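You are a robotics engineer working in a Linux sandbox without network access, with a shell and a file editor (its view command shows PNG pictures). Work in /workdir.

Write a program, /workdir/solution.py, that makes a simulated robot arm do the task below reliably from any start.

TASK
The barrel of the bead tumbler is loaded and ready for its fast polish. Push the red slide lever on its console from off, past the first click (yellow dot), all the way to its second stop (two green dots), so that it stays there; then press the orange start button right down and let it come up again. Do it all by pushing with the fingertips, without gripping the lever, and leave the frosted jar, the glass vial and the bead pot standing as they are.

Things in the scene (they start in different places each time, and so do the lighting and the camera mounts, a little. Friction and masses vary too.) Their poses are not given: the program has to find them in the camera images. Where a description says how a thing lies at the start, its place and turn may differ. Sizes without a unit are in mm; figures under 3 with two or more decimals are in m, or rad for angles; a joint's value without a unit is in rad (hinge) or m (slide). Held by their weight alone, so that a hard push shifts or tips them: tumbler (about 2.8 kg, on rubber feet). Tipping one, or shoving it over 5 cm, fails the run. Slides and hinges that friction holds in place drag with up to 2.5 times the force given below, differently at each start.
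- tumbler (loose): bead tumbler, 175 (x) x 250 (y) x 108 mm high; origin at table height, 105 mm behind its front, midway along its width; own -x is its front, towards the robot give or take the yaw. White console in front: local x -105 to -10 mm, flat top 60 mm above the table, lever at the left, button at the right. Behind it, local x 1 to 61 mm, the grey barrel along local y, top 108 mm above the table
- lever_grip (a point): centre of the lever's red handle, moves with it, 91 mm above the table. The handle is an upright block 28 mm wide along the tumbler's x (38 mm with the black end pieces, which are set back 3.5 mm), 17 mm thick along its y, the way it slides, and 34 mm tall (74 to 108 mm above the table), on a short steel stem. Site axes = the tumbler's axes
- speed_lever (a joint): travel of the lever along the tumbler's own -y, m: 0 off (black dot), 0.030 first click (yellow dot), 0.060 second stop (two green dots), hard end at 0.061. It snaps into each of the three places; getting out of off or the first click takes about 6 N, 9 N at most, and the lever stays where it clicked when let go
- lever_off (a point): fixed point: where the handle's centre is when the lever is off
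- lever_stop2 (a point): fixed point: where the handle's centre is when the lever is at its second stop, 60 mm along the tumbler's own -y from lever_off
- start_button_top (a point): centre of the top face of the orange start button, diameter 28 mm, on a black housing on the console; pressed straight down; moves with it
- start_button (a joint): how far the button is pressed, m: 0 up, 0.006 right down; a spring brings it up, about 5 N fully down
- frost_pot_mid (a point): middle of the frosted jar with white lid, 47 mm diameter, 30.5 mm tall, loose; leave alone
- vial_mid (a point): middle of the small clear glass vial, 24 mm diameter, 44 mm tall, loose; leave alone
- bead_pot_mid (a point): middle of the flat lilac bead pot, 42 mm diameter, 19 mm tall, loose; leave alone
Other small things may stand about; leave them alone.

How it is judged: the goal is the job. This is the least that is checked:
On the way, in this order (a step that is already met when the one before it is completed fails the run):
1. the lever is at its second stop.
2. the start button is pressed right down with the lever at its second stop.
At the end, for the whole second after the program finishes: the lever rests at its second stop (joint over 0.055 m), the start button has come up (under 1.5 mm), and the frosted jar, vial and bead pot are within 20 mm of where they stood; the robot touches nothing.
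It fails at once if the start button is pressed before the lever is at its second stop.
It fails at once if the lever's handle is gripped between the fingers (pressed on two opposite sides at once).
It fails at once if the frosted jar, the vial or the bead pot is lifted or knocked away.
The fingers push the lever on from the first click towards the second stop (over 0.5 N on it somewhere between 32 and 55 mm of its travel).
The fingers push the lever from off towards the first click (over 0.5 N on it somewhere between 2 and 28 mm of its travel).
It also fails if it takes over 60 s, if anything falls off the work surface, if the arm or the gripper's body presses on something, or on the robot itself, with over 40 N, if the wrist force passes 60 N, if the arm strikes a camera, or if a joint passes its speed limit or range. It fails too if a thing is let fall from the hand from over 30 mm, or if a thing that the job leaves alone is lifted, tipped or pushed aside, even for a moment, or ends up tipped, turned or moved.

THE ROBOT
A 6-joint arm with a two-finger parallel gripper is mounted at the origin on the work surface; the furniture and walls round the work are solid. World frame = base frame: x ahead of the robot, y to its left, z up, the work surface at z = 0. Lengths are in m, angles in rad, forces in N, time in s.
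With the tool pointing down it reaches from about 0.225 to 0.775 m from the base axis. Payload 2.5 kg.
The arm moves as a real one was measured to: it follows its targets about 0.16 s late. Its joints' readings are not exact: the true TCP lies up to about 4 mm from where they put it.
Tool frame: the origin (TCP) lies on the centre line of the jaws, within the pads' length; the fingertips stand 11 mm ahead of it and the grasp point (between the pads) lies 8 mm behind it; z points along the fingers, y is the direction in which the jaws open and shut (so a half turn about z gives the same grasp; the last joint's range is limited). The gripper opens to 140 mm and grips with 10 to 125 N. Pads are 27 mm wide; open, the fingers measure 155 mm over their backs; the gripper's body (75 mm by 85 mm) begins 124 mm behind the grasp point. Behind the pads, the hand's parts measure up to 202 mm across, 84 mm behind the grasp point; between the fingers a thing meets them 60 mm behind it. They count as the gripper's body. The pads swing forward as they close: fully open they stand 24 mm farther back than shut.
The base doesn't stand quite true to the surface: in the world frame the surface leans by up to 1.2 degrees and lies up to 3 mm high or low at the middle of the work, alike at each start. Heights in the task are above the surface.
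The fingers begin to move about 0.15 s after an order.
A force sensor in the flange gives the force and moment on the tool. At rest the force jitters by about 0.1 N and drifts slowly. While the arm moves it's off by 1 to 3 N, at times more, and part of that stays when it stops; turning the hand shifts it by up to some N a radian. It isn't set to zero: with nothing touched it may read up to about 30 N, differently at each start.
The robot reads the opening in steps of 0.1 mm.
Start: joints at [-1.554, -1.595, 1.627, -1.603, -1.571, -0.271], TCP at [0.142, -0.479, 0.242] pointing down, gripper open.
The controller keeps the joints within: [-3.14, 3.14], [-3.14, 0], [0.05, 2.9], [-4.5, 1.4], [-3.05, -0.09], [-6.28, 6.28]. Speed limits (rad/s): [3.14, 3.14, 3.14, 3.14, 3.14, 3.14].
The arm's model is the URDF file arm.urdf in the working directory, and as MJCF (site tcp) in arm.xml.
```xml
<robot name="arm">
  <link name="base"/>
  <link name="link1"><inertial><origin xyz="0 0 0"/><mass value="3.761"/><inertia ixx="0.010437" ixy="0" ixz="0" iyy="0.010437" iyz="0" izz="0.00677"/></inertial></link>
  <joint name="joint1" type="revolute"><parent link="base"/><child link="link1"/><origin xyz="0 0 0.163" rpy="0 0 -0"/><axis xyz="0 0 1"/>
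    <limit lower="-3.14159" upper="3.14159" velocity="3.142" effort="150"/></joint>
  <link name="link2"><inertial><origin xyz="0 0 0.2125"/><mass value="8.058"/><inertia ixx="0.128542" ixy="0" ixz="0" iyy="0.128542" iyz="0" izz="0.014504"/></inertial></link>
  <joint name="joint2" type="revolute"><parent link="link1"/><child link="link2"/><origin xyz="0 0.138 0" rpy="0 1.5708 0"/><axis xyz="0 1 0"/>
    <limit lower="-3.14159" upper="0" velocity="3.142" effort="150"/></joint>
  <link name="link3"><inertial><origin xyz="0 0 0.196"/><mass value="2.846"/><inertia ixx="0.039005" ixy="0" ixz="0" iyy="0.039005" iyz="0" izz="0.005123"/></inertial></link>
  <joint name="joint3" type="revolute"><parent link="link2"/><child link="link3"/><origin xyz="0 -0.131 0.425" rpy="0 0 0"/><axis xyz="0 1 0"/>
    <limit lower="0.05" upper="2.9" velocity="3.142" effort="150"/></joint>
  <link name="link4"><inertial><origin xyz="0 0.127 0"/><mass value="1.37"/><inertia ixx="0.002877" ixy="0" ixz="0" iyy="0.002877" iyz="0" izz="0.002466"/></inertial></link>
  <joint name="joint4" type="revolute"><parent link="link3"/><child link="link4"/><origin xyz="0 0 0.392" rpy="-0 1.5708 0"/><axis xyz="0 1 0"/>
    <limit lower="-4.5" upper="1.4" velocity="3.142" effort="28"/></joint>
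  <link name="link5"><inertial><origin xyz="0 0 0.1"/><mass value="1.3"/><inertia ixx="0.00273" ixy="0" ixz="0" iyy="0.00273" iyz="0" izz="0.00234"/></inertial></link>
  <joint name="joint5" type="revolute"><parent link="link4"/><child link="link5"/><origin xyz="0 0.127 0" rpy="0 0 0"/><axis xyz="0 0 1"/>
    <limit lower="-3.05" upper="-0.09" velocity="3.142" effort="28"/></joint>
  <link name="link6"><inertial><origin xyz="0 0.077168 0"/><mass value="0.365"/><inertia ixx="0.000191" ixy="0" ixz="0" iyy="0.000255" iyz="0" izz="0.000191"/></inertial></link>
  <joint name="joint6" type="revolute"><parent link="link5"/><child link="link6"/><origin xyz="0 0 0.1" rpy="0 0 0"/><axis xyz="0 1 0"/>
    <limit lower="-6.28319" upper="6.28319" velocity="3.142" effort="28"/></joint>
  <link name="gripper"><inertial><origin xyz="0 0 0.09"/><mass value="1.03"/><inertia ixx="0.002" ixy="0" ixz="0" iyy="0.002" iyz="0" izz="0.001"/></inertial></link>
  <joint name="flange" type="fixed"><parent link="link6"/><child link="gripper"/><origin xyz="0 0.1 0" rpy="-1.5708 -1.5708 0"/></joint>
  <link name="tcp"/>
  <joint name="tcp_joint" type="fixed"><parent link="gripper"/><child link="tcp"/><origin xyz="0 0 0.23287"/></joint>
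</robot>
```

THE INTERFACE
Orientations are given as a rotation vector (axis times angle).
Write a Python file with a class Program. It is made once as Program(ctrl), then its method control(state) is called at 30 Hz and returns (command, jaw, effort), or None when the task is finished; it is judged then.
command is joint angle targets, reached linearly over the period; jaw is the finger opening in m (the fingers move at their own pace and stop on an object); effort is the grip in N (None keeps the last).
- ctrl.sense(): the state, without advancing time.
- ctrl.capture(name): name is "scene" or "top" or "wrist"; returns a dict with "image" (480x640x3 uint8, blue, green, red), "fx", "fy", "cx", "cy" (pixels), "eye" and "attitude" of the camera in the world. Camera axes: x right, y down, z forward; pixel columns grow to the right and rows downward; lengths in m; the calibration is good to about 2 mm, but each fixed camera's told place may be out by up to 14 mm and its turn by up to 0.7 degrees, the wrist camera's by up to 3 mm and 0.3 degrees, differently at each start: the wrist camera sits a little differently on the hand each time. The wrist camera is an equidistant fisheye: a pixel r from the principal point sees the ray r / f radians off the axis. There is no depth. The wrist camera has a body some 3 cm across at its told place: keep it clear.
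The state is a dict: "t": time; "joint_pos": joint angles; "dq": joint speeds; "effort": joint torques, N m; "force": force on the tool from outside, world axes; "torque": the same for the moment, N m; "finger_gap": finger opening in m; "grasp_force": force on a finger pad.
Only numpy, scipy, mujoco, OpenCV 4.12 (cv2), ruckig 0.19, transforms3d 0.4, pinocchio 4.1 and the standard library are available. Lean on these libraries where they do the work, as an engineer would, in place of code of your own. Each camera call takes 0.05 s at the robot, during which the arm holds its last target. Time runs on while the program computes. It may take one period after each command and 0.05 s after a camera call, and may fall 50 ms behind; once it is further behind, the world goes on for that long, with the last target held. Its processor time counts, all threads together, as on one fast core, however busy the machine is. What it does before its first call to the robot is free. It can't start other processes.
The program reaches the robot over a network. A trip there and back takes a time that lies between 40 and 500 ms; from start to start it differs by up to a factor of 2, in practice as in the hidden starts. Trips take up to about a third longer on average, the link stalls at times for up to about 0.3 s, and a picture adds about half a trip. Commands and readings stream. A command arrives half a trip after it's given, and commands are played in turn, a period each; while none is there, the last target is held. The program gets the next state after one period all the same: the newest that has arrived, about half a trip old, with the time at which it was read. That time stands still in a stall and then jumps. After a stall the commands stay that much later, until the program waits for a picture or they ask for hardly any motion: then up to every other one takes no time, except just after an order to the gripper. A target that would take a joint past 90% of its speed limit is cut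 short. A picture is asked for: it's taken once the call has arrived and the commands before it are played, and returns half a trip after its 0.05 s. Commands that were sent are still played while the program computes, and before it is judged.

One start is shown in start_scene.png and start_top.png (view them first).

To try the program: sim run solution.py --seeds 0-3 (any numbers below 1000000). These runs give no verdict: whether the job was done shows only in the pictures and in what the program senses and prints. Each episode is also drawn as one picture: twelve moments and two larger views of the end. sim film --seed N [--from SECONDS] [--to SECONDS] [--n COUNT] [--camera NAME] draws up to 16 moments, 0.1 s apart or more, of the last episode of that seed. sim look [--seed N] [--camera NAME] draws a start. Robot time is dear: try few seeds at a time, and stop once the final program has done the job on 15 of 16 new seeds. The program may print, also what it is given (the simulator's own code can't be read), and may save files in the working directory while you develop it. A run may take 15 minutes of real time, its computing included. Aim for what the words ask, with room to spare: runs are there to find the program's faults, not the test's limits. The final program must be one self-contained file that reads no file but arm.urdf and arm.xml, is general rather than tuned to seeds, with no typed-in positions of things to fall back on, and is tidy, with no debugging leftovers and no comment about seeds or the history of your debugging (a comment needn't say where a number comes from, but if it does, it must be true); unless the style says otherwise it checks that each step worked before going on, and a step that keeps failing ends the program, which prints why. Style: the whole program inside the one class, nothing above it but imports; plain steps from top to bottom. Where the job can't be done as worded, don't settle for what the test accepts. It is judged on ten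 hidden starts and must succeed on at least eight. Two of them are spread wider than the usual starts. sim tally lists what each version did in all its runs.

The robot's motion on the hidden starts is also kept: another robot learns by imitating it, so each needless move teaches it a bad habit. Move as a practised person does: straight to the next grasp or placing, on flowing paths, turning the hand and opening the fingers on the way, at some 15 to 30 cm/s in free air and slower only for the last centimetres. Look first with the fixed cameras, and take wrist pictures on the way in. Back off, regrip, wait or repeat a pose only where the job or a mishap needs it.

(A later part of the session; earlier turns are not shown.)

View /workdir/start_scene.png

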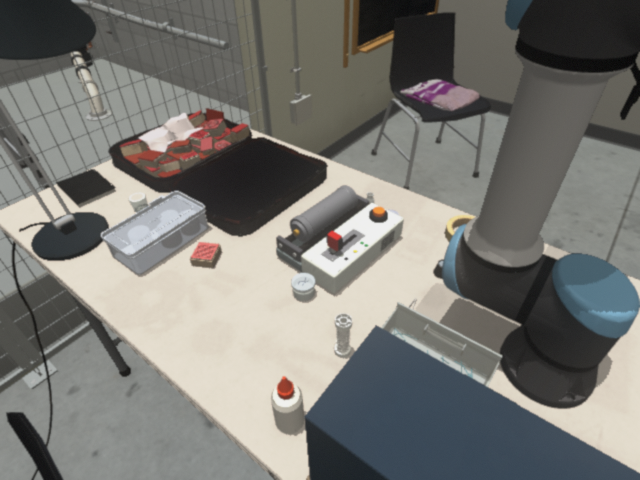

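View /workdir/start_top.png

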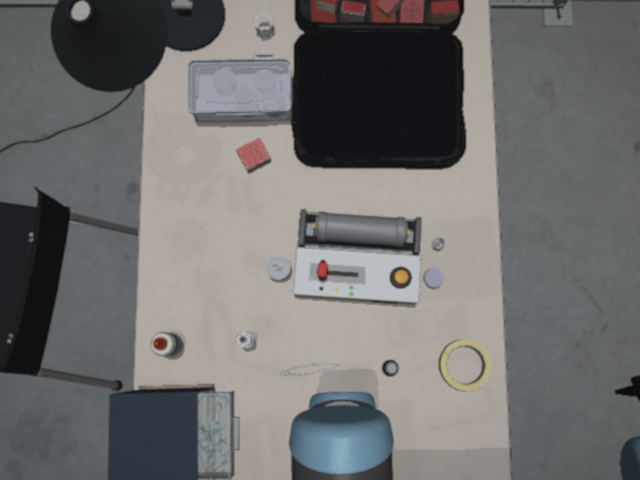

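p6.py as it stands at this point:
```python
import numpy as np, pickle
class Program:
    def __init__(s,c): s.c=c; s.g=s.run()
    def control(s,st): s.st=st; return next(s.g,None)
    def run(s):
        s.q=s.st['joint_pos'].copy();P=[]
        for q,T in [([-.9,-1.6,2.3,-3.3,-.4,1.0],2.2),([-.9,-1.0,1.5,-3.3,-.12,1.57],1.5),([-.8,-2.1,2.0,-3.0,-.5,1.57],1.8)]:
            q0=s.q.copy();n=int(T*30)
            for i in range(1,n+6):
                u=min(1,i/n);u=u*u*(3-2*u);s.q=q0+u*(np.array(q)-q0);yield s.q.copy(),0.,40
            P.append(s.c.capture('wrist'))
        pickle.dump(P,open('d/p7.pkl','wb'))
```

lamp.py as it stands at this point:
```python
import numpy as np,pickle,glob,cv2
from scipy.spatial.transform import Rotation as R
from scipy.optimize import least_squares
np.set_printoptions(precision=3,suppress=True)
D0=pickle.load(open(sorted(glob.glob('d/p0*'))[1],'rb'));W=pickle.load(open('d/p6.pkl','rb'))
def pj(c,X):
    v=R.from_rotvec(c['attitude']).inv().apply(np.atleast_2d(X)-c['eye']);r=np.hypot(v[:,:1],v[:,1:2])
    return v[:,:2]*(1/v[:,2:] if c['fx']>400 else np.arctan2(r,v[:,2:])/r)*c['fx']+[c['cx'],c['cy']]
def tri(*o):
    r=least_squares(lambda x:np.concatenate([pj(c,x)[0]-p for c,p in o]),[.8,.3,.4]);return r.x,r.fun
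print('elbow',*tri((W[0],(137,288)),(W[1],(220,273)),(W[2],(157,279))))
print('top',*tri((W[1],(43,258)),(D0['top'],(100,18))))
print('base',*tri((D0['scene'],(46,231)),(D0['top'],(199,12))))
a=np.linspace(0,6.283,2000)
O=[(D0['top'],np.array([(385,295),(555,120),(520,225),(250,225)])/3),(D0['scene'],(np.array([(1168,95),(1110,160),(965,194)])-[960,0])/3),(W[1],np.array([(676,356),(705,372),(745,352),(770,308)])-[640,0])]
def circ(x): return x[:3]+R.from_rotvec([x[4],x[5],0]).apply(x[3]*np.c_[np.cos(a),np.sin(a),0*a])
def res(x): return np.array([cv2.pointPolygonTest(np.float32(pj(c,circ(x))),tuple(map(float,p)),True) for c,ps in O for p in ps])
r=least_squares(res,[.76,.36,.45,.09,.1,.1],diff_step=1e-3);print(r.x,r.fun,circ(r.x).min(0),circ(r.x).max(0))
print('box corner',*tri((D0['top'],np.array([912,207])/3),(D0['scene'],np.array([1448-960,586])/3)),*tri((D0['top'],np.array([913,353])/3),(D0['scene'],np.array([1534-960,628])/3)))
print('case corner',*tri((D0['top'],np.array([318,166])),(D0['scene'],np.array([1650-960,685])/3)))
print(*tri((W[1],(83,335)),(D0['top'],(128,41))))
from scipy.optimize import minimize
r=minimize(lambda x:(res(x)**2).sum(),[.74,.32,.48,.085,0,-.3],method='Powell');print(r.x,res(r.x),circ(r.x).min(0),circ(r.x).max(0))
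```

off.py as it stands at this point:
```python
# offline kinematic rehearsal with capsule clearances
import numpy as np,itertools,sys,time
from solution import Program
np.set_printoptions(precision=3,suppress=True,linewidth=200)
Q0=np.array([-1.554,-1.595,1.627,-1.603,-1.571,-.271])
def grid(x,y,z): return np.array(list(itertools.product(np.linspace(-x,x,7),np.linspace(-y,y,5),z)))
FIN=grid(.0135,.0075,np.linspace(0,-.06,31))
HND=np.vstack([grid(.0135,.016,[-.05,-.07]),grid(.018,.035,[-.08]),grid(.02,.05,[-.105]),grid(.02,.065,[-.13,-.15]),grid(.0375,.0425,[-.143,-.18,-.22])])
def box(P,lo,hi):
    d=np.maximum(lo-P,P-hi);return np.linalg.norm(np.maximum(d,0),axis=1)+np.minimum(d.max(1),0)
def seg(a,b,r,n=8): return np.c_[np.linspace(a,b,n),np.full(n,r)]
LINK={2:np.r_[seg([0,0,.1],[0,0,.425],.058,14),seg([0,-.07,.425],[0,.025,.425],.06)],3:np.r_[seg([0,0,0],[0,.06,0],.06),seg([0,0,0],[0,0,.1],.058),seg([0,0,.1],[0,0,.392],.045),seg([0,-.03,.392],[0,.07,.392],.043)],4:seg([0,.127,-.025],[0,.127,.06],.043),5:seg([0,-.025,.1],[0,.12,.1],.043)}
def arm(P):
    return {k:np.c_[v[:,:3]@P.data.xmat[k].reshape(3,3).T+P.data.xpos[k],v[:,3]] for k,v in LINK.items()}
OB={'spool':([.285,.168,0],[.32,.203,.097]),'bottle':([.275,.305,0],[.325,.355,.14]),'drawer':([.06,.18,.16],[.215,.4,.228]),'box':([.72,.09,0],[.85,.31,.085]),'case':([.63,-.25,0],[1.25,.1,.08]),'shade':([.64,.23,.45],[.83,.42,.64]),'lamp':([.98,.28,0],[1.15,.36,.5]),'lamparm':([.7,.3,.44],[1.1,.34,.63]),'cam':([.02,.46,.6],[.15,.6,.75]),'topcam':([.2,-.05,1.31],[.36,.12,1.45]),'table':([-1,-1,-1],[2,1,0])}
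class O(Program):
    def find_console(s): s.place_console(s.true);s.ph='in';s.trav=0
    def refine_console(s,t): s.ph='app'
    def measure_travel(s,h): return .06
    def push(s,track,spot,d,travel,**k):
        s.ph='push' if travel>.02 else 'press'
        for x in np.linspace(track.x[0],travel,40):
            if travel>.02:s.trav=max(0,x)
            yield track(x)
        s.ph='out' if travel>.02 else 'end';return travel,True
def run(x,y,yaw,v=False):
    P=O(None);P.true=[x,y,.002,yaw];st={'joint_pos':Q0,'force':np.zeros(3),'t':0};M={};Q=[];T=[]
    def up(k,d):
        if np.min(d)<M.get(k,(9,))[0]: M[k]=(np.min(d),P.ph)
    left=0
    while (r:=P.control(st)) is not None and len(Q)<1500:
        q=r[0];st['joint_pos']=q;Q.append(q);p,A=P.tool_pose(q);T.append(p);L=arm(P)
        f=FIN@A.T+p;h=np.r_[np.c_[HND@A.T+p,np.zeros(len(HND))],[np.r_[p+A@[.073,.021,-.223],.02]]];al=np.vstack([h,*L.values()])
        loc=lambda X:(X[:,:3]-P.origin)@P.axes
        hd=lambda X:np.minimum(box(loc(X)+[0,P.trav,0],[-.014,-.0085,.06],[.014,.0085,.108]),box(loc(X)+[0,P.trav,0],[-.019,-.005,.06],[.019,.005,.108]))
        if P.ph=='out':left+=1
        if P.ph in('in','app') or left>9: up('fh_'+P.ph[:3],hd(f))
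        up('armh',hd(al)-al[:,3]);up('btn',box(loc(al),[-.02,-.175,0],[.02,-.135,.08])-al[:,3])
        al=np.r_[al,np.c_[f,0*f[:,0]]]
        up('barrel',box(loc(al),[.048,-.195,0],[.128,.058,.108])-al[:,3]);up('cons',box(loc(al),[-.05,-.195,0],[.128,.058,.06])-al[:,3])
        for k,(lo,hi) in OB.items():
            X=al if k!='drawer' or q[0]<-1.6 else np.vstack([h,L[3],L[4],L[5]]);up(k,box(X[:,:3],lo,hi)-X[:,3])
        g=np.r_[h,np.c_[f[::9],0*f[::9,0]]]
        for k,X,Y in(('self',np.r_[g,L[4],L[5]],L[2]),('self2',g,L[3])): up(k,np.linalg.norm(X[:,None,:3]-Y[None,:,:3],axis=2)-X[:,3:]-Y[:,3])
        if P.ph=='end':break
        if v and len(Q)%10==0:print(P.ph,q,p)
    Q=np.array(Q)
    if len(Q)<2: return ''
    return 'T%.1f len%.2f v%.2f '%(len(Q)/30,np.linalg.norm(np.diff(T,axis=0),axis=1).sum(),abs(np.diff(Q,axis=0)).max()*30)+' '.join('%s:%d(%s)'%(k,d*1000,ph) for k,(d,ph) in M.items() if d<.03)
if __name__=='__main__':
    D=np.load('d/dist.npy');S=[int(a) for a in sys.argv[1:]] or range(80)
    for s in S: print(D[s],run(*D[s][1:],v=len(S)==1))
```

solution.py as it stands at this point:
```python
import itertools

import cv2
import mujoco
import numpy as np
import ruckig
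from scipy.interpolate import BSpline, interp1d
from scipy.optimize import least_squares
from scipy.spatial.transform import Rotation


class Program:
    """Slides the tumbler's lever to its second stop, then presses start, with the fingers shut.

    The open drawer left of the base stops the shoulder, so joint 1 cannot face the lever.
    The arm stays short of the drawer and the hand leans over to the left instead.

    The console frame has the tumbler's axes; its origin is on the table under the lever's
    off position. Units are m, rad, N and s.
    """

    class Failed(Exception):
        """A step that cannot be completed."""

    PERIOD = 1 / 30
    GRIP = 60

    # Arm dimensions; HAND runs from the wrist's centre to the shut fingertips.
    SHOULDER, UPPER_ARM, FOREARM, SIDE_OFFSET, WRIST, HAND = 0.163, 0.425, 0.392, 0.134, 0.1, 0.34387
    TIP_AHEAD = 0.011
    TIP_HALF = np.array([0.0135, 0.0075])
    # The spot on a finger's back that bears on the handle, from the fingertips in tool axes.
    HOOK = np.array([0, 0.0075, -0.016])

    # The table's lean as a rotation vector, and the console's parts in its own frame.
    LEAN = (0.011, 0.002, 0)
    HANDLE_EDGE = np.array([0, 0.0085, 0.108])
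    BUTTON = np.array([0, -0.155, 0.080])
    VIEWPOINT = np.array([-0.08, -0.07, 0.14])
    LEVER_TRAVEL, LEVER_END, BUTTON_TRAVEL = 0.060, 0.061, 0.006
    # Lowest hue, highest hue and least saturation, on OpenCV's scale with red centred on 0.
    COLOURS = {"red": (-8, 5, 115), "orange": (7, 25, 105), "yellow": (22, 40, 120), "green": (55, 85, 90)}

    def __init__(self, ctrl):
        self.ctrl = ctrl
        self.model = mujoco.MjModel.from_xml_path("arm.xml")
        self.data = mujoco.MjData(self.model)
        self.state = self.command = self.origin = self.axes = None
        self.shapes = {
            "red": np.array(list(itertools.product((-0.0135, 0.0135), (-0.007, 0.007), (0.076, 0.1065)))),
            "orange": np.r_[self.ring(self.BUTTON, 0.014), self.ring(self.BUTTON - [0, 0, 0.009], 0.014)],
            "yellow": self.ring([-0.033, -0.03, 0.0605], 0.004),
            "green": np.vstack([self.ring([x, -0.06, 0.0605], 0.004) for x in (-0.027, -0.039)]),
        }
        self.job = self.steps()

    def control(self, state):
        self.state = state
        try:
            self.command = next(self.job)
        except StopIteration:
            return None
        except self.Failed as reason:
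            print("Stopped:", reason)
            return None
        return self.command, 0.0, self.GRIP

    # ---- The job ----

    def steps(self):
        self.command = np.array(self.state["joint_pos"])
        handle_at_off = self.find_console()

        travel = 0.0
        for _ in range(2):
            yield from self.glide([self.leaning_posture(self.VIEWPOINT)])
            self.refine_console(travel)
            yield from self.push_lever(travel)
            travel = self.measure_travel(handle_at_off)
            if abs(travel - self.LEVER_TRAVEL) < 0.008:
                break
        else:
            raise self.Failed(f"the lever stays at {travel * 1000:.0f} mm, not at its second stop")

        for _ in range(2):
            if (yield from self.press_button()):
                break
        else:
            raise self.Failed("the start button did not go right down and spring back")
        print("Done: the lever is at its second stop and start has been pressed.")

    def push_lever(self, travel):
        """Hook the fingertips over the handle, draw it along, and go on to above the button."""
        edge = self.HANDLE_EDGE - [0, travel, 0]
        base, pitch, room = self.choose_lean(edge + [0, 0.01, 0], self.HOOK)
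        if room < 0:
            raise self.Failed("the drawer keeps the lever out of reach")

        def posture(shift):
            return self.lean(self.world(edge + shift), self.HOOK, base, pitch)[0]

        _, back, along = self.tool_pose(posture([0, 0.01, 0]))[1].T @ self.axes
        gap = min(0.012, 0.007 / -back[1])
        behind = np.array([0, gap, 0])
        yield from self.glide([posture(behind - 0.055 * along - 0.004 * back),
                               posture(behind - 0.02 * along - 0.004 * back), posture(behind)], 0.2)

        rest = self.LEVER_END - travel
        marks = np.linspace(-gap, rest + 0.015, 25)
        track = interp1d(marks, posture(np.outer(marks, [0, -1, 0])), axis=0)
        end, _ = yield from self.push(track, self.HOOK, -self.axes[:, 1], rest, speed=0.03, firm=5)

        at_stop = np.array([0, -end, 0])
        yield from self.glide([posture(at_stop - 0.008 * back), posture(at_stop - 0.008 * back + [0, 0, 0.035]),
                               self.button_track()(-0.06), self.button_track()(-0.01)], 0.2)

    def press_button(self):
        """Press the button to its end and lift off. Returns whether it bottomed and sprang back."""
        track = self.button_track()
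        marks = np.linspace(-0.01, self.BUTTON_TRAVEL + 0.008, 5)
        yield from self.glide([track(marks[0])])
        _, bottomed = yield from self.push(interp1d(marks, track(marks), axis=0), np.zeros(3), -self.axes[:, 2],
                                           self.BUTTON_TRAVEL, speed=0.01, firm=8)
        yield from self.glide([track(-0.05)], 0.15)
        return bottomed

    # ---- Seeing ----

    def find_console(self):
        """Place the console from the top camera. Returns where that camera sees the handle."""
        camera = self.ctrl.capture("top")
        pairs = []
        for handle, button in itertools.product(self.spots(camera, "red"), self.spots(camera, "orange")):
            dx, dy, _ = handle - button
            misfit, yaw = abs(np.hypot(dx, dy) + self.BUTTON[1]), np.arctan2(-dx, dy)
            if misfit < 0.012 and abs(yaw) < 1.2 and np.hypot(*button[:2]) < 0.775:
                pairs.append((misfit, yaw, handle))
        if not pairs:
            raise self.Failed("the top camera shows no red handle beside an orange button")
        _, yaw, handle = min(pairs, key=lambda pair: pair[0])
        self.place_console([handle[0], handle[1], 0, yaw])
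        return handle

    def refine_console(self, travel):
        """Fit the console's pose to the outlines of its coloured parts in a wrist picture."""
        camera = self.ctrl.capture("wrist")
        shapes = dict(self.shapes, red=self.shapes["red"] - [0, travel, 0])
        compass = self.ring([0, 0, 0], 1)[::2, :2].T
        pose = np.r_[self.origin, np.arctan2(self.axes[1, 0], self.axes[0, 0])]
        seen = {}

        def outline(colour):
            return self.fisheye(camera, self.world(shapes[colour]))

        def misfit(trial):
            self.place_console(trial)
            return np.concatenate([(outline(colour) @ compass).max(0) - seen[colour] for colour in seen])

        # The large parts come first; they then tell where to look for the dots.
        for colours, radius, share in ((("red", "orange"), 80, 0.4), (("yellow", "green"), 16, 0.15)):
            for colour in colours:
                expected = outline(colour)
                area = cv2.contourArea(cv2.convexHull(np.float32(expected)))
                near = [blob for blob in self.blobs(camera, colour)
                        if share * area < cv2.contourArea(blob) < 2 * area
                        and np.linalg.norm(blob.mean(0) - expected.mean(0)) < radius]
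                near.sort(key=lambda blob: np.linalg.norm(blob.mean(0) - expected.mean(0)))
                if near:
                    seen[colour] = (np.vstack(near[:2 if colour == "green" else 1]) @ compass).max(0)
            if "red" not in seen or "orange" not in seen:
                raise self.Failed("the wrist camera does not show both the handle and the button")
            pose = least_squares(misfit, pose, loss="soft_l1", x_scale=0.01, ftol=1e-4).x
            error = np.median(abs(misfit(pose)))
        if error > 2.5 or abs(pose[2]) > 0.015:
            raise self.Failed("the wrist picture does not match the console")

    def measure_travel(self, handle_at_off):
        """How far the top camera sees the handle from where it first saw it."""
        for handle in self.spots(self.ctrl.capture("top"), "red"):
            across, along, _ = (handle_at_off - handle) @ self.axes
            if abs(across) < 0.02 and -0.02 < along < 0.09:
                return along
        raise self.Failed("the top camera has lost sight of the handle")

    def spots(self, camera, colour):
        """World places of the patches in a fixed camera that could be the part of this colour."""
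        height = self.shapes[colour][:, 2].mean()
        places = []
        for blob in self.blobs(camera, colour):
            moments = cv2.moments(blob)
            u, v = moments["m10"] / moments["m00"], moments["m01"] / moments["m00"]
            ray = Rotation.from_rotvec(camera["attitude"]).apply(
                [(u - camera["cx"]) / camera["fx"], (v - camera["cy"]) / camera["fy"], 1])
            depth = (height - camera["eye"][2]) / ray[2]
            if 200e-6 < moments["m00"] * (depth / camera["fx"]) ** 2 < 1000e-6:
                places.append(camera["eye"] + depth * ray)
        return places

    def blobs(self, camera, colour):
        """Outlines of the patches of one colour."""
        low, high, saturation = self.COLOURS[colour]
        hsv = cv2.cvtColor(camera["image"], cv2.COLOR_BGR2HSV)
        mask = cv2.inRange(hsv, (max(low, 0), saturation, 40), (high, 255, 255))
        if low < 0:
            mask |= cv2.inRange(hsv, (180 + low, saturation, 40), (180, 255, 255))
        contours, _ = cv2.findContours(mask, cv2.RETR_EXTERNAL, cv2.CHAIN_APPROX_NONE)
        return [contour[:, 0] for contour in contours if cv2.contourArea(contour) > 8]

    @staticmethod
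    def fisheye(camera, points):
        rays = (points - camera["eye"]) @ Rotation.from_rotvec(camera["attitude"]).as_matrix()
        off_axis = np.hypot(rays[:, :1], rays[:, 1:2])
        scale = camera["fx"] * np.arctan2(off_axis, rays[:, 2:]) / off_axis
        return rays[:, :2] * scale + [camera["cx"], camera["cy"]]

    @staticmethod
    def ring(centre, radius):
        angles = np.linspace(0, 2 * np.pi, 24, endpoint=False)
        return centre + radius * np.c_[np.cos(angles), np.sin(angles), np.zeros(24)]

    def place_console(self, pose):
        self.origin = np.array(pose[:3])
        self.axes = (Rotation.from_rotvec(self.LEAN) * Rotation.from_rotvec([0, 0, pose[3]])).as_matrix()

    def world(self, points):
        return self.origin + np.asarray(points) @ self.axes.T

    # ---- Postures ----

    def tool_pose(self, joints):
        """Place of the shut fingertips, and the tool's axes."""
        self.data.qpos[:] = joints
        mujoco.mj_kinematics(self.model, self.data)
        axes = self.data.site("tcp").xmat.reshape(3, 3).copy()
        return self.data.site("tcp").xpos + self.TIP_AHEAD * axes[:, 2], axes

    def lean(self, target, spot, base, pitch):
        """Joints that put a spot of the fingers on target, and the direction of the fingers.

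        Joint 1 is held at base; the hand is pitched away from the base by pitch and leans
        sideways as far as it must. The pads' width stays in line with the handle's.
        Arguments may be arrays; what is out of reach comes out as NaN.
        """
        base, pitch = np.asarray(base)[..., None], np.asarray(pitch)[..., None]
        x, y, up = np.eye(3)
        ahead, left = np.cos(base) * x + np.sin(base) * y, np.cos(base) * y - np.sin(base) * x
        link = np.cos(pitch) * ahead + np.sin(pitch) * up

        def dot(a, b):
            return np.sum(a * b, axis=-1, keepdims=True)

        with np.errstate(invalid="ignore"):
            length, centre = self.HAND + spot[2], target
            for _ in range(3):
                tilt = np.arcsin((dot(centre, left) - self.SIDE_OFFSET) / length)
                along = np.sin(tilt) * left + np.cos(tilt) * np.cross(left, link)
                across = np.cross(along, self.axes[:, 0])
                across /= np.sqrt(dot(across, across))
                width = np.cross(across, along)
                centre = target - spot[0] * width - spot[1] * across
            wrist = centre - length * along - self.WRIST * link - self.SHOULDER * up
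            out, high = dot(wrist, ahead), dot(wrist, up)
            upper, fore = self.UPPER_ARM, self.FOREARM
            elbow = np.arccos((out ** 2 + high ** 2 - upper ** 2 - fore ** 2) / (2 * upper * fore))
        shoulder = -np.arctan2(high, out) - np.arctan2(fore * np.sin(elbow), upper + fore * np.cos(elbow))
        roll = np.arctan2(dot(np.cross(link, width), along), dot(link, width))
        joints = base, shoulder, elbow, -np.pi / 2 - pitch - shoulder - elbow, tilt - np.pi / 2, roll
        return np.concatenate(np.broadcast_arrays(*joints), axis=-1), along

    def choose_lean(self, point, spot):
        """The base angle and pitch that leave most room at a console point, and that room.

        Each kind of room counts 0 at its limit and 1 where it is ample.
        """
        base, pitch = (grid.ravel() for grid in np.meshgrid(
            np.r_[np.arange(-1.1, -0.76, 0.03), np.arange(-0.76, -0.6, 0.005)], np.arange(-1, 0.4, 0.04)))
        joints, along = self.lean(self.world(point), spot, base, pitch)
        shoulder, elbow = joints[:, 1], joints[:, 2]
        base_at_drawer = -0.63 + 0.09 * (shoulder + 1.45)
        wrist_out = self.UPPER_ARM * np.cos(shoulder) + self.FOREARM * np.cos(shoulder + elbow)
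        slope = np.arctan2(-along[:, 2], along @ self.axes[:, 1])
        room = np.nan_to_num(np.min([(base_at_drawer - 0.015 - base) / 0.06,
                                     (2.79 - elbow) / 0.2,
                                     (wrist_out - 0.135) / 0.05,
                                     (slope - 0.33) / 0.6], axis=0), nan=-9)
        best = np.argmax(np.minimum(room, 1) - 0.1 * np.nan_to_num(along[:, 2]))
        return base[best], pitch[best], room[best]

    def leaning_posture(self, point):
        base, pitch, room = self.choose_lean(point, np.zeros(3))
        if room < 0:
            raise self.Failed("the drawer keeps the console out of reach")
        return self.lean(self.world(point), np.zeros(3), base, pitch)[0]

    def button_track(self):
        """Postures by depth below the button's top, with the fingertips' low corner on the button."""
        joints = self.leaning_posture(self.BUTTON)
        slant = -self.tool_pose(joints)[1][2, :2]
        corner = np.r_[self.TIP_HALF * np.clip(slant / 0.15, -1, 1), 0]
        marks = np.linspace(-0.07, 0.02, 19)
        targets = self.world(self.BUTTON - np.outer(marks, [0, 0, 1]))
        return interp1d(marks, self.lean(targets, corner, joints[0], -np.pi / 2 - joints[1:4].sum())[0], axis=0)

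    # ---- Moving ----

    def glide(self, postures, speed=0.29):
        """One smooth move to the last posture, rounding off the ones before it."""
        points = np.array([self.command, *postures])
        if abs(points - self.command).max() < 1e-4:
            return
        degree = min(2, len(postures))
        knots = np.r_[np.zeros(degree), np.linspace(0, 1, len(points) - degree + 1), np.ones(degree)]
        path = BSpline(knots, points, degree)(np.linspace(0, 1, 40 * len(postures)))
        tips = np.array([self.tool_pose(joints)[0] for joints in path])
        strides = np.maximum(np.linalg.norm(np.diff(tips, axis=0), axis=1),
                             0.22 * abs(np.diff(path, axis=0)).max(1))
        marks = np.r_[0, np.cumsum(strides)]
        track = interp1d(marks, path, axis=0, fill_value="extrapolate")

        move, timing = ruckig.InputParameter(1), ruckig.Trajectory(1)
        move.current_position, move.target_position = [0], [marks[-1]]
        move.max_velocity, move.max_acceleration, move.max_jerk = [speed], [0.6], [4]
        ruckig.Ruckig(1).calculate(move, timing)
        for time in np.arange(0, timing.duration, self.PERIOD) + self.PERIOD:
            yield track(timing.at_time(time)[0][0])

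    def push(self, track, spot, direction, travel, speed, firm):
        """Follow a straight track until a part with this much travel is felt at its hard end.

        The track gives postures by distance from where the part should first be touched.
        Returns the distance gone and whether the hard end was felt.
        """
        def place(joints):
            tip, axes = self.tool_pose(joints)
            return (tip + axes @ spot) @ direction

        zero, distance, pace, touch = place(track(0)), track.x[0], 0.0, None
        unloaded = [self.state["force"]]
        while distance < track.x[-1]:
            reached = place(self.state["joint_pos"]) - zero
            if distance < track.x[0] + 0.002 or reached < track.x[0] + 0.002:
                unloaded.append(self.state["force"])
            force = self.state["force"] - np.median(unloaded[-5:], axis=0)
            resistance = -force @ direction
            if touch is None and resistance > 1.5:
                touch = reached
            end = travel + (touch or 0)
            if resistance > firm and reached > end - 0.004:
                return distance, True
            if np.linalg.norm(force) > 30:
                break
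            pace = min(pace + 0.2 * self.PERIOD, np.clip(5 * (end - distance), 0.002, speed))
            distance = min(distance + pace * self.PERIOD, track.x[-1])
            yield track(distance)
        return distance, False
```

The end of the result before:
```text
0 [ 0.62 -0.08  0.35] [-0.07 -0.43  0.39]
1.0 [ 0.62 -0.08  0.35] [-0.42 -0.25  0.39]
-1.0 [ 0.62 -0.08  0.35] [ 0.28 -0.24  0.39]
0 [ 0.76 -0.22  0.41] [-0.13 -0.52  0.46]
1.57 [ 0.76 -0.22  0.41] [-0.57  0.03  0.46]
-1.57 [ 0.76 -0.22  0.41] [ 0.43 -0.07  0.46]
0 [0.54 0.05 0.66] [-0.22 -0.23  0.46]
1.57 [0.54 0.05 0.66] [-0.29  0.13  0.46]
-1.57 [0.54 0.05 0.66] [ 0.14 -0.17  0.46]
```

```bash
cd /workdir; sed -i 's/-.4,1.0\]/-.4,-1.5]/; s/,1.57\]/,-1.57]/g' p6.py; sim run p6.py --seeds 0; python3 -c "
import pickle,cv2,numpy as np
cv2.imwrite('m.png',np.hstack([p['image'] for p in pickle.load(open('d/p7.pkl','rb'))]))"
```

View /workdir/m.png

```text
seed 0: ran (8.37 s)
  peaks (forces smoothed over 0.04 s; joint_speed as a share of its limit): {'wrist_N': 1.06, 'joint_speed': 0.37}
seed 0 drawn, picture: /workdir/pics/film_13_0.png
1 run
```

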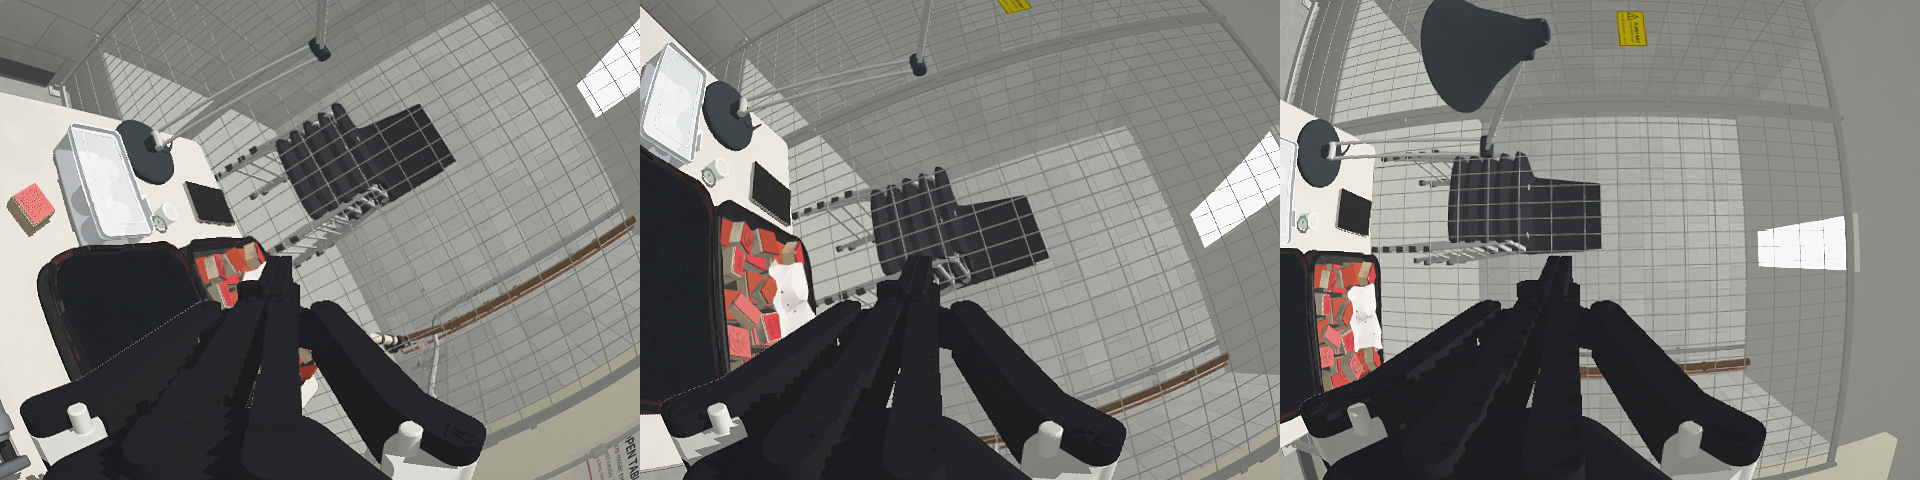

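```bash
cd /workdir; python3 - <<'E'
exec(open('lamp.py').read().split("print('elbow'")[0])
W7=pickle.load(open('d/p7.pkl','rb'))
a=np.linspace(0,6.283,200)
def circ(x): return x[:3]+R.from_rotvec([x[4],x[5],0]).apply(x[3]*np.c_[np.cos(a),np.sin(a),0*a])
O=[(D0['top'],(0,1),98),(D0['top'],(1,0),185),(D0['top'],(-1,0),-70),(D0['scene'],(1,0),69.3),(D0['scene'],(0,1),65),(W[1],(0,1),372),(W[1],(1,0),130),(W[1],(-1,0),-35),(W7[2],(-1,0),-141),(W7[2],(0,1),112)]
r=least_squares(lambda x:[(pj(c,circ(x))@u).max()-v for c,u,v in O],[.72,.32,.5,.08,0,0]);print(r.x,r.fun,circ(r.x).min(0),circ(r.x).max(0))
print(*tri((W[1],(43,258)),(W7[2],(265,31))))
E
```

```text
[ 0.701  0.311  0.542  0.075  0.231 -0.645] [ 3.994  2.271 -0.2   -6.16  -1.691  0.075 -2.383 -1.65   2.456  3.524] [0.64  0.237 0.495] [0.761 0.384 0.59 ]
[0.685 0.325 0.631] [-0.189 -0.387 -0.386  0.098]
```

```bash
cd /workdir; python3 - <<'E'
s=open('solution.py').read()
def between(a,b,new):
    global s
    i=s.index(a);j=s.index(b,i) if b else len(s);s=s[:i]+new+s[j:]
between('    The open drawer','    The console frame','''    The open drawer left of the base stops the shoulder, so joint 1 cannot face the lever.
    The arm stays short of the drawer while the hand leans over to the left and hooks the handle.
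    A lever too far left for that is reached with the shoulder turned away from the drawer and
    the arm stretched out backwards.

''')
between('    # The spot on a finger','    # Lowest hue','''
    # The table's lean as a rotation vector, and places in the console frame.
    LEAN = (0.011, 0.002, 0)
    BUTTON = np.array([0, -0.155, 0.080])
    LEVER_VIEW, BUTTON_VIEW = np.array([-0.075, -0.075, 0.14]), np.array([-0.05, -0.17, 0.14])
    LEVER_TRAVEL, LEVER_END, BUTTON_TRAVEL = 0.060, 0.061, 0.006

    # Ways to bear on the handle: the point on it, and the spot on the fingers (tool axes, from
    # the fingertips). A hook also has the tool axis that faces the handle, the least share of
    # that axis along the slot, and whether joint 1 swings along to keep the hand's lean.
    Contact = collections.namedtuple("Contact", "point spot face facing swing", defaults=(1, 0, False))
    OVER_TOP = Contact(np.array([-0.002, 0.0085, 0.108]), np.array([0, 0.0075, -0.016]), 1, 0.28, False)
    ROUND_END = Contact(np.array([-0.019, 0.005, 0.094]), np.array([0.0135, 0.0075, -0.012]), 0, 0.42, True)
    TIP_ON_FACE = Contact(np.array([0.003, 0.0085, 0.098]), np.array([0.0135, 0.0075, 0]))

    # Postures that take the arm over backwards and down between the cabinet and the desk lamp.
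    BACKWARD_ROUTE = np.array([[-1.75, -1.85, 0.85, -0.55, -1.25, -1.00],
                               [-2.12, -2.50, 0.15, 0.65, -1.50, -1.57],
                               [-2.20, -2.80, 0.06, 0.76, -1.65, -1.57],
                               [-2.33, -2.90, 0.06, 0.76, -1.65, -1.57]])

''')
s=s.replace('import itertools','import collections\nimport itertools')
between('    def steps(self)','    # ---- Seeing','''    def steps(self):
        self.command = np.array(self.state["joint_pos"])
        handle_at_off = self.find_console()

        travel = 0.0
        for _ in range(2):
            hooked = yield from self.hook_lever(travel)
            if not hooked:
                yield from self.push_lever_backwards(travel)
            travel = self.measure_travel(handle_at_off)
            if abs(travel - self.LEVER_TRAVEL) < 0.012:
                break
        else:
            raise self.Failed(f"the lever stays at {travel * 1000:.0f} mm, not at its second stop")

        if not hooked:
            self.refine_console(self.LEVER_TRAVEL)
        for _ in range(2):
            if (yield from self.press_button()):
                break
        else:
            raise self.Failed("the start button did not go right down and spring back")
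        print("Done: the lever is at its second stop and start has been pressed.")

    def hook_lever(self, travel):
        """Draw the handle along with the leaning hand and go on to just above the button.

        Returns False, with the lever untouched, if the hand cannot lean that far.
        """
        # The top camera's estimate is rough, so a near miss still earns a closer look.
        if self.choose_hook(travel + 0.01) is None:
            return False
        yield from self.glide([self.leaning_posture(self.LEVER_VIEW)])
        self.refine_console(travel)
        choice = self.choose_hook(travel)
        if choice is None:
            return False
        hook, base, pitch = choice

        def posture(distance, shift=(0, 0, 0)):
            start, end = (self.world(hook.point - [0, travel + gone, 0]) for gone in (-0.01, distance))
            angle = self.swung_base(base, start, end) if hook.swing else base
            return self.lean(end + shift, hook.spot, angle, pitch)[0]

        tool = self.tool_pose(posture(-0.01))[1]
        away, along, up = -tool[:, hook.face], tool[:, 2], self.axes[:, 2]
        yield from self.glide([posture(-0.01, 0.008 * away - 0.055 * along),
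                               posture(-0.01, 0.006 * away - 0.020 * along), posture(-0.01)], 0.2)

        rest = self.LEVER_END - travel
        marks = np.linspace(-0.01, rest + 0.015, 18)
        track = interp1d(marks, [posture(mark) for mark in marks], "cubic", axis=0)
        gone, _ = yield from self.push(track, hook.spot, -self.axes[:, 1], rest, speed=0.045, light=2.5, firm=5)

        button = self.button_track()
        yield from self.glide([posture(gone, 0.008 * away), posture(gone, 0.008 * away + 0.04 * up),
                               button(-0.06), button(-0.008)], 0.2)
        return True

    def push_lever_backwards(self, travel):
        """Push the handle with the arm stretched out backwards, and come back to view the button."""
        yield from self.glide(self.BACKWARD_ROUTE)
        self.refine_console(travel)
        point, spot = self.TIP_ON_FACE[:2]

        def posture(distance, height=0.0):
            return self.stretch(self.world(point + [0, -travel - distance, height]), spot)

        rest = self.LEVER_END - travel
        marks = np.linspace(-0.008, rest + 0.008, 6)
        track = interp1d(marks, [posture(mark) for mark in marks], "cubic", axis=0)
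        if track(rest)[1] < 0.04 - np.pi:
            raise self.Failed("the lever is too far left to hook and too near to reach backwards")
        yield from self.glide([posture(-0.012, 0.02), track(marks[0])], 0.15)
        gone, _ = yield from self.push(track, spot, -self.axes[:, 1], rest, speed=0.04, light=2.5, firm=5)
        yield from self.glide([posture(gone - 0.012, 0.005), *self.BACKWARD_ROUTE[::-1],
                               self.leaning_posture(self.BUTTON_VIEW)])

    def press_button(self):
        """Press the button to its end and lift off. Returns whether it bottomed and sprang back."""
        button, up = self.button_track(), self.axes[:, 2]
        marks = np.linspace(-0.008, self.BUTTON_TRAVEL + 0.008, 5)
        if abs(self.command - button(marks[0])).max() > 1e-3:
            yield from self.glide([button(-0.035), button(marks[0])], 0.2)
        depth, bottomed = yield from self.push(interp1d(marks, button(marks), axis=0), np.zeros(3), -up,
                                               self.BUTTON_TRAVEL, speed=0.011, light=1.5, firm=9)

        # On the way up, the spring must be felt following the fingers until they leave the button.
        bottom, felt = self.tool_pose(self.state["joint_pos"])[0], []
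        easing = button(depth - 0.025 * self.PERIOD * np.arange(1, 16))
        lifting = self.glide([button(-0.05)], 0.15, pace=0.025)
        for joints in itertools.chain(easing, lifting, self.catch_up()):
            felt.append([(self.tool_pose(self.state["joint_pos"])[0] - bottom) @ up, self.state["force"] @ up])
            yield joints
        rise, force = np.transpose(sorted(felt))
        spring = np.interp([0.001, 0.002, 0.003], rise, force) - np.interp([0.008, 0.009, 0.01], rise, force)
        return bottomed and spring.mean() > 1

''')
s=s.replace("and the direction of the fingers.","and the tool's axes.").replace("axis=-1), along\n","axis=-1), (width, across, along)\n")
between('    def choose_lean','    def button_track','''    def choose_lean(self, contact, travel=0.0):
        """The most room that a leaning posture can leave at a contact, with its base angle and pitch.

        Each kind of room counts 0 at its limit and 1 where it is ample.
        """
        base, pitch = (grid.ravel() for grid in np.meshgrid(
            np.r_[np.arange(-1.2, -0.76, 0.03), np.arange(-0.76, -0.6, 0.005)], np.arange(-1.4, 0.4, 0.04)))
        joints, tool = self.lean(self.world(contact.point - [0, travel, 0]), contact.spot, base, pitch)
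        shoulder, elbow = joints[:, 1], joints[:, 2]
        # The further back the upper arm leans, the sooner it meets the drawer.
        base_at_drawer = -0.63 + 0.09 * (shoulder + 1.45)
        wrist_out = self.UPPER_ARM * np.cos(shoulder) + self.FOREARM * np.cos(shoulder + elbow)
        facing = -tool[contact.face] @ self.axes[:, 1]
        room = np.nan_to_num(np.min([(base_at_drawer - 0.018 - base) / 0.06,
                                     (2.79 - elbow) / 0.2,
                                     (wrist_out - 0.135) / 0.05,
                                     (-0.12 - joints[:, 4]) / 0.3,
                                     (facing - contact.facing) / 0.55], axis=0), nan=-9)
        best = np.argmax(np.minimum(room, 1) - 0.1 * np.nan_to_num(tool[2][:, 2]))
        return room[best], base[best], pitch[best]

    def choose_hook(self, travel):
        """A hook that reaches 10 mm beyond the handle, with its base angle and pitch, or None."""
        for hook in (self.OVER_TOP, self.ROUND_END):
            room, base, pitch = self.choose_lean(hook, travel - 0.01)
            if room >= 0:
                return hook, base, pitch
        return None

    @staticmethod
    def swung_base(base, start, end):
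        """The base angle at which end lies as far left of the arm as start does at base."""
        left = start[1] * np.cos(base) - start[0] * np.sin(base)
        return np.arctan2(end[1], end[0]) - np.arcsin(left / np.hypot(*end[:2]))

    def leaning_posture(self, point):
        room, base, pitch = self.choose_lean(self.Contact(point, np.zeros(3)))
        if room < 0:
            raise self.Failed("the drawer keeps the console out of reach")
        return self.lean(self.world(point), np.zeros(3), base, pitch)[0]

    def stretch(self, target, spot):
        """The backward posture that puts a spot of the fingers on target."""
        joints, free = self.BACKWARD_ROUTE[-1].copy(), [0, 1, 3]

        def miss(angles):
            joints[free] = angles
            tip, axes = self.tool_pose(joints)
            return tip + axes @ spot - target

        if np.linalg.norm(miss(least_squares(miss, joints[free], method="lm").x)) > 1e-4:
            raise self.Failed("the lever is out of the stretched arm's reach")
        return joints

''')
s=s.replace('''speed=0.29):
        """One smooth move to the last posture, rounding off the ones before it."""''','''speed=0.29, pace=0.0):
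        """One smooth move, setting off at pace, to the last posture; the others are rounded off."""''')
s=s.replace('''        if abs(points - self.command).max() < 1e-4:
            return
''','').replace("move.current_position, move.target_position = [0], [marks[-1]]","move.current_position, move.current_velocity, move.target_position = [0], [pace], [marks[-1]]")
between('    def push(self',None,'''    def catch_up(self):
        """Hold the last target until the readings, which arrive late, show the hand near it."""
        goal = self.tool_pose(self.command)[0]
        for _ in range(45):
            if np.linalg.norm(self.tool_pose(self.state["joint_pos"])[0] - goal) < 0.035:
                return
            yield self.command
        raise self.Failed("the arm does not follow its targets")

    def push(self, track, spot, direction, travel, speed, light, firm):
        """Follow a straight track until a part with this much travel is felt at its hard end.

        The track gives postures by distance from where the part should first be touched. A light
        force marks that touch, a firm one the end. Returns the distance gone and whether the end was felt.
        """
        def place(joints):
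            tip, axes = self.tool_pose(joints)
            return (tip + axes @ spot) @ direction

        zero, distance, pace, end = place(track(0)), track.x[0], 0.0, travel
        unloaded, stamps = collections.deque(maxlen=5), collections.deque(maxlen=3)
        while distance < track.x[-1]:
            reached = place(self.state["joint_pos"]) - zero
            if min(distance, reached) < track.x[0] + 0.002 or reached > distance:
                unloaded.append(self.state["force"])
            force = self.state["force"] - np.median(unloaded, axis=0)
            resistance = -force @ direction
            if resistance > light:
                end = min(end, reached - 0.0005 + travel)
            if resistance > firm and reached > end - 0.004:
                return distance, True
            if np.linalg.norm(force) > 25:
                break
            stamps.append(self.state["t"])
            link_stalled = stamps.count(stamps[-1]) == stamps.maxlen
            wanted = 0.0 if link_stalled else np.clip(6 * (end - distance), 0.0025, speed)
            pace = min(pace + 0.2 * self.PERIOD, wanted)
            distance = min(distance + pace * self.PERIOD, track.x[-1])
            yield track(distance)
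        return distance, False
''')
open('solution.py','w').write(s)
o=open('off.py').read()
o=o.replace("([.64,.23,.45],[.83,.42,.64])","([.63,.235,.485],[.79,.41,.64])").replace("([.7,.3,.44],[1.1,.34,.63])","([.7,.3,.5],[.95,.34,.63])")
o=o.replace("def refine_console(s,t): s.ph='app'","def refine_console(s,t): s.ph='app' if t==0 else 'out'").replace("q[0]<-1.6","q[0]<-.9").replace("s.ph='push' if","s.how=getattr(s,'how',spot);s.ph='push' if").replace("return 'T%","return str(getattr(P,'how',''))+'T%").replace("if d<.03)","if d<{'armh':.003,'cons':.012,'barrel':.02,'fh_app':.004,'fh_out':.008}.get(k,.03))")
open('off.py','w').write(o)
E
(python3 off.py $(seq 0 19) > o1 & python3 off.py $(seq 20 39) >o2 & python3 off.py $(seq 40 59) >o3 & python3 off.py $(seq 60 79) >o4; wait) ; cat o1 o2 o3 o4
```

```text
[ 0.     0.421  0.072 -0.042] [ 0.     0.007 -0.016]T7.9 len0.97 v0.74 drawer:14(in)
[ 1.     0.478  0.167 -0.062] [ 0.     0.007 -0.016]T8.9 len1.09 v0.91 drawer:14(in)
[ 2.     0.495  0.165 -0.019] [ 0.     0.007 -0.016]T9.3 len1.10 v0.91 drawer:15(in) fh_app:3(app)
[ 3.     0.451  0.133 -0.191] [ 0.     0.007 -0.016]T8.3 len1.05 v0.91 drawer:14(in)
[ 4.     0.491  0.069 -0.273] [ 0.     0.007 -0.016]T8.2 len1.01 v0.91 drawer:15(in)
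[ 5.     0.444  0.296 -0.305] [0.013 0.007 0.   ]T15.5 len3.06 v0.90 fh_in:17(in) btn:29(press) barrel:8(push) bottle:-6(push) drawer:11(out) shade:11(in) self:-24(in) self2:29(out)
[6.    0.459 0.148 0.061] [ 0.     0.007 -0.016]T8.3 len1.05 v0.91 drawer:14(in)
[7.    0.458 0.201 0.122] [ 0.     0.007 -0.016]T8.8 len1.10 v0.94 btn:28(press) drawer:15(in) self:22(app) fh_app:2(app)
[20.     0.499  0.132 -0.253] [ 0.     0.007 -0.016]T8.9 len1.08 v0.91 drawer:13(in)
[21.     0.479  0.197 -0.263] [0.013 0.007 0.   ]T16.2 len3.21 v0.88 barrel:3(push) drawer:9(out) shade:2(app) self:-24(out) self2:29(push)
[22.     0.465 -0.014 -0.402] [ 0.     0.007 -0.016]T7.8 len0.94 v0.71 drawer:14(in)
[23.     0.425  0.134  0.083] [ 0.     0.007 -0.016]T8.1 len1.02 v0.86 drawer:14(in)
[24.     0.442  0.152 -0.003] [ 0.     0.007 -0.016]T8.3 len1.05 v0.91 drawer:15(in)
[25.     0.451  0.008  0.015] [ 0.     0.007 -0.016]T7.8 len0.92 v0.69 drawer:18(in)
[26.     0.492  0.055 -0.041] [ 0.     0.007 -0.016]T8.1 len0.99 v0.91 drawer:17(in)
[27.     0.424  0.14   0.091] [ 0.     0.007 -0.016]T8.1 len1.03 v0.88 drawer:10(in)
[28.     0.474  0.169 -0.041] [ 0.     0.007 -0.016]T8.7 len1.09 v0.91 drawer:14(in) fh_app:3(app)
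[29.     0.472  0.059  0.061] [ 0.     0.007 -0.016]T8.0 len0.98 v0.90 drawer:18(in)
[30.     0.463  0.059 -0.179] [ 0.     0.007 -0.016]T8.0 len0.98 v0.90 drawer:13(in)
[31.     0.484  0.013 -0.434] [ 0.     0.007 -0.016]T8.0 len0.97 v0.91 drawer:16(in)
[32.     0.499  0.247 -0.35 ] [0.013 0.007 0.   ]T16.1 len3.18 v0.91 drawer:10(out) shade:-10(app) self:-24(in)
[33.     0.456  0.182  0.12 ] [ 0.     0.007 -0.016]T8.5 len1.08 v0.91 drawer:15(in)
[34.     0.46   0.147  0.17 ] [ 0.     0.007 -0.016]T8.3 len1.05 v0.91 drawer:14(in)
[35.     0.396  0.179  0.302] [ 0.     0.007 -0.016]T8.2 len1.05 v0.84 drawer:10(in)
[36.     0.482  0.051 -0.267] [ 0.     0.007 -0.016]T8.1 len0.99 v0.91 drawer:14(in)
[37.     0.463  0.182  0.118] [ 0.     0.007 -0.016]T8.6 len1.08 v0.91 drawer:13(in)
[38.     0.448  0.081  0.251] [ 0.     0.007 -0.016]T8.0 len0.98 v0.84 drawer:15(in)
[39.     0.423  0.189  0.241] [ 0.     0.007 -0.016]T8.3 len1.07 v0.91 drawer:14(in)
[40.     0.517  0.157 -0.437] [0.013 0.007 0.   ]T20.2 len4.13 v0.86 barrel:13(push) drawer:9(out) shade:-8(app) lamparm:24(app) self:-24(app) self2:29(push)
[41.     0.396  0.17   0.509] [ 0.     0.007 -0.016]T8.2 len1.04 v0.90 drawer:12(in)
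[42.     0.455  0.1   -0.131] [ 0.     0.007 -0.016]T8.1 len1.01 v0.91 drawer:13(in)
[43.     0.417 -0.044  0.169] [ 0.     0.007 -0.016]T7.5 len0.86 v0.61 drawer:23(in)
[44.     0.458 -0.009  0.032] [ 0.     0.007 -0.016]T7.7 len0.91 v0.67 drawer:21(in)
[45.     0.449  0.05  -0.273] [ 0.     0.007 -0.016]T7.9 len0.97 v0.87 drawer:14(in)
[46.     0.495  0.072 -0.191] [ 0.     0.007 -0.016]T8.2 len1.01 v0.91 drawer:15(in)
[47.     0.431  0.266  0.294] [0.013 0.007 0.   ]T19.4 len4.00 v0.88 btn:24(press) barrel:5(push) bottle:6(push) drawer:10(out) shade:11(app) self:-24(out) self2:29(push)
[48.     0.432  0.101  0.243] [ 0.     0.007 -0.016]T8.0 len0.99 v0.80 drawer:15(in)
[49.     0.441  0.217  0.281] [ 0.     0.007 -0.016]T8.7 len1.10 v0.91 btn:27(press) drawer:13(in) self:21(app) fh_app:2(app)
[50.     0.429  0.14   0.445] [ 0.     0.007 -0.016]T8.1 len1.03 v0.83 drawer:13(in)
[51.     0.467  0.104 -0.291] [ 0.     0.007 -0.016]T8.3 len1.03 v0.91 drawer:14(in)
[52.     0.497  0.078 -0.275] [ 0.     0.007 -0.016]T8.4 len1.02 v0.91 drawer:15(in)
[53.     0.46   0.076 -0.25 ] [ 0.     0.007 -0.016]T8.1 len1.00 v0.91 drawer:14(in)
[54.     0.431  0.079 -0.029] [ 0.     0.007 -0.016]T8.0 len0.98 v0.78 drawer:10(in)
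[60.     0.486  0.004  0.005] [ 0.     0.007 -0.016]T7.8 len0.94 v0.72 drawer:25(in)
[61.     0.35   0.26   0.387] [ 0.     0.007 -0.016]T8.4 len1.11 v0.91 btn:24(push) spool:-9(app) bottle:10(push) drawer:14(in) fh_app:3(app)
[62.     0.453  0.114 -0.137] [ 0.     0.007 -0.016]T8.2 len1.03 v0.91 drawer:13(in)
[63.     0.437  0.15   0.207] [ 0.     0.007 -0.016]T8.2 len1.04 v0.90 drawer:14(in)
[64.     0.477  0.024 -0.062] [ 0.     0.007 -0.016]T7.9 len0.95 v0.89 drawer:17(in)
[65.     0.473  0.257 -0.233] [0.013 0.007 0.   ]T15.8 len3.13 v0.91 btn:29(press) barrel:13(push) bottle:27(push) drawer:8(out) shade:2(app) self:-24(in) self2:29(push)
[66.     0.401  0.187  0.218] [ 0.     0.007 -0.016]T8.2 len1.06 v0.85 drawer:13(in)
[67.     0.463 -0.001  0.062] [ 0.     0.007 -0.016]T7.7 len0.92 v0.69 drawer:23(in)
[68.     0.499  0.106 -0.346] [ 0.     0.007 -0.016]T8.7 len1.06 v0.91 drawer:15(in)
[69.     0.447  0.072  0.099] [ 0.     0.007 -0.016]T7.9 len0.98 v0.84 drawer:16(in)
[70.     0.439  0.171  0.008] [ 0.     0.007 -0.016]T8.4 len1.07 v0.91 drawer:14(in)
[71.     0.408  0.221  0.337] [ 0.     0.007 -0.016]T8.5 len1.09 v0.91 btn:28(press) drawer:14(in) fh_app:3(app)
[72.     0.482  0.128 -0.14 ] [ 0.     0.007 -0.016]T8.5 len1.05 v0.91 drawer:14(in)
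[73.     0.47  -0.014  0.072] [ 0.     0.007 -0.016]T7.7 len0.91 v0.69 drawer:24(in)
[74.     0.441  0.099  0.017] [ 0.     0.007 -0.016]T8.0 len1.00 v0.89 drawer:14(in)
[75.     0.409  0.121  0.616] [ 0.     0.007 -0.016]T8.1 len1.01 v0.78 drawer:14(in)
[76.     0.475  0.141  0.155] [ 0.     0.007 -0.016]T8.4 len1.05 v0.91 drawer:15(in)
[77.     0.419  0.207 -0.002] [ 0.     0.007 -0.016]T8.5 len1.10 v0.91 btn:29(push) drawer:15(in) fh_app:3(app)
[78.     0.453  0.158  0.142] [ 0.     0.007 -0.016]T8.3 len1.06 v0.91 drawer:13(in)
[79.     0.487  0.119  0.175] [ 0.     0.007 -0.016]T8.3 len1.04 v0.91 drawer:18(in)
/workdir/solution.py:359: RuntimeWarning: invalid value encountered in arcsin
  return np.arctan2(end[1], end[0]) - np.arcsin(left / np.hypot(*end[:2]))
Traceback (most recent call last):
  File "/workdir/off.py", line 52, in <module>
    for s in S: print(D[s],run(*D[s][1:],v=len(S)==1))
                           ~~~^^^^^^^^^^^^^^^^^^^^^^^
  File "/workdir/off.py", line 31, in run
    while (r:=P.control(st)) is not None and len(Q)<1500:
              ~~~~~~~~~^^^^
  File "/workdir/solution.py", line 75, in control
    self.command = next(self.job)
                   ~~~~^^^^^^^^^^
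  File "/workdir/solution.py", line 91, in steps
    hooked = yield from self.hook_lever(travel)
             ^^^^^^^^^^^^^^^^^^^^^^^^^^^^^^^^^^
  File "/workdir/solution.py", line 140, in hook_lever
    yield from self.glide([posture(gone, 0.008 * away), posture(gone, 0.008 * away + 0.04 * up),
  File "/workdir/solution.py", line 406, in glide
    ruckig.Ruckig(1).calculate(move, timing)
    ~~~~~~~~~~~~~~~~~~~~~~~~~~^^^^^^^^^^^^^^
ruckig.RuckigError: 
[ruckig] target position nan of DoF 0 should be a valid number.
/workdir/solution.py:359: RuntimeWarning: invalid value encountered in arcsin
  return np.arctan2(end[1], end[0]) - np.arcsin(left / np.hypot(*end[:2]))
Traceback (most recent call last):
  File "/workdir/off.py", line 52, in <module>
    for s in S: print(D[s],run(*D[s][1:],v=len(S)==1))
                           ~~~^^^^^^^^^^^^^^^^^^^^^^^
  File "/workdir/off.py", line 31, in run
    while (r:=P.control(st)) is not None and len(Q)<1500:
              ~~~~~~~~~^^^^
  File "/workdir/solution.py", line 75, in control
    self.command = next(self.job)
                   ~~~~^^^^^^^^^^
  File "/workdir/solution.py", line 91, in steps
    hooked = yield from self.hook_lever(travel)
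             ^^^^^^^^^^^^^^^^^^^^^^^^^^^^^^^^^^
  File "/workdir/solution.py", line 140, in hook_lever
    yield from self.glide([posture(gone, 0.008 * away), posture(gone, 0.008 * away + 0.04 * up),
  File "/workdir/solution.py", line 406, in glide
    ruckig.Ruckig(1).calculate(move, timing)
    ~~~~~~~~~~~~~~~~~~~~~~~~~~^^^^^^^^^^^^^^
ruckig.RuckigError: 
[ruckig] target position nan of DoF 0 should be a valid number.
```

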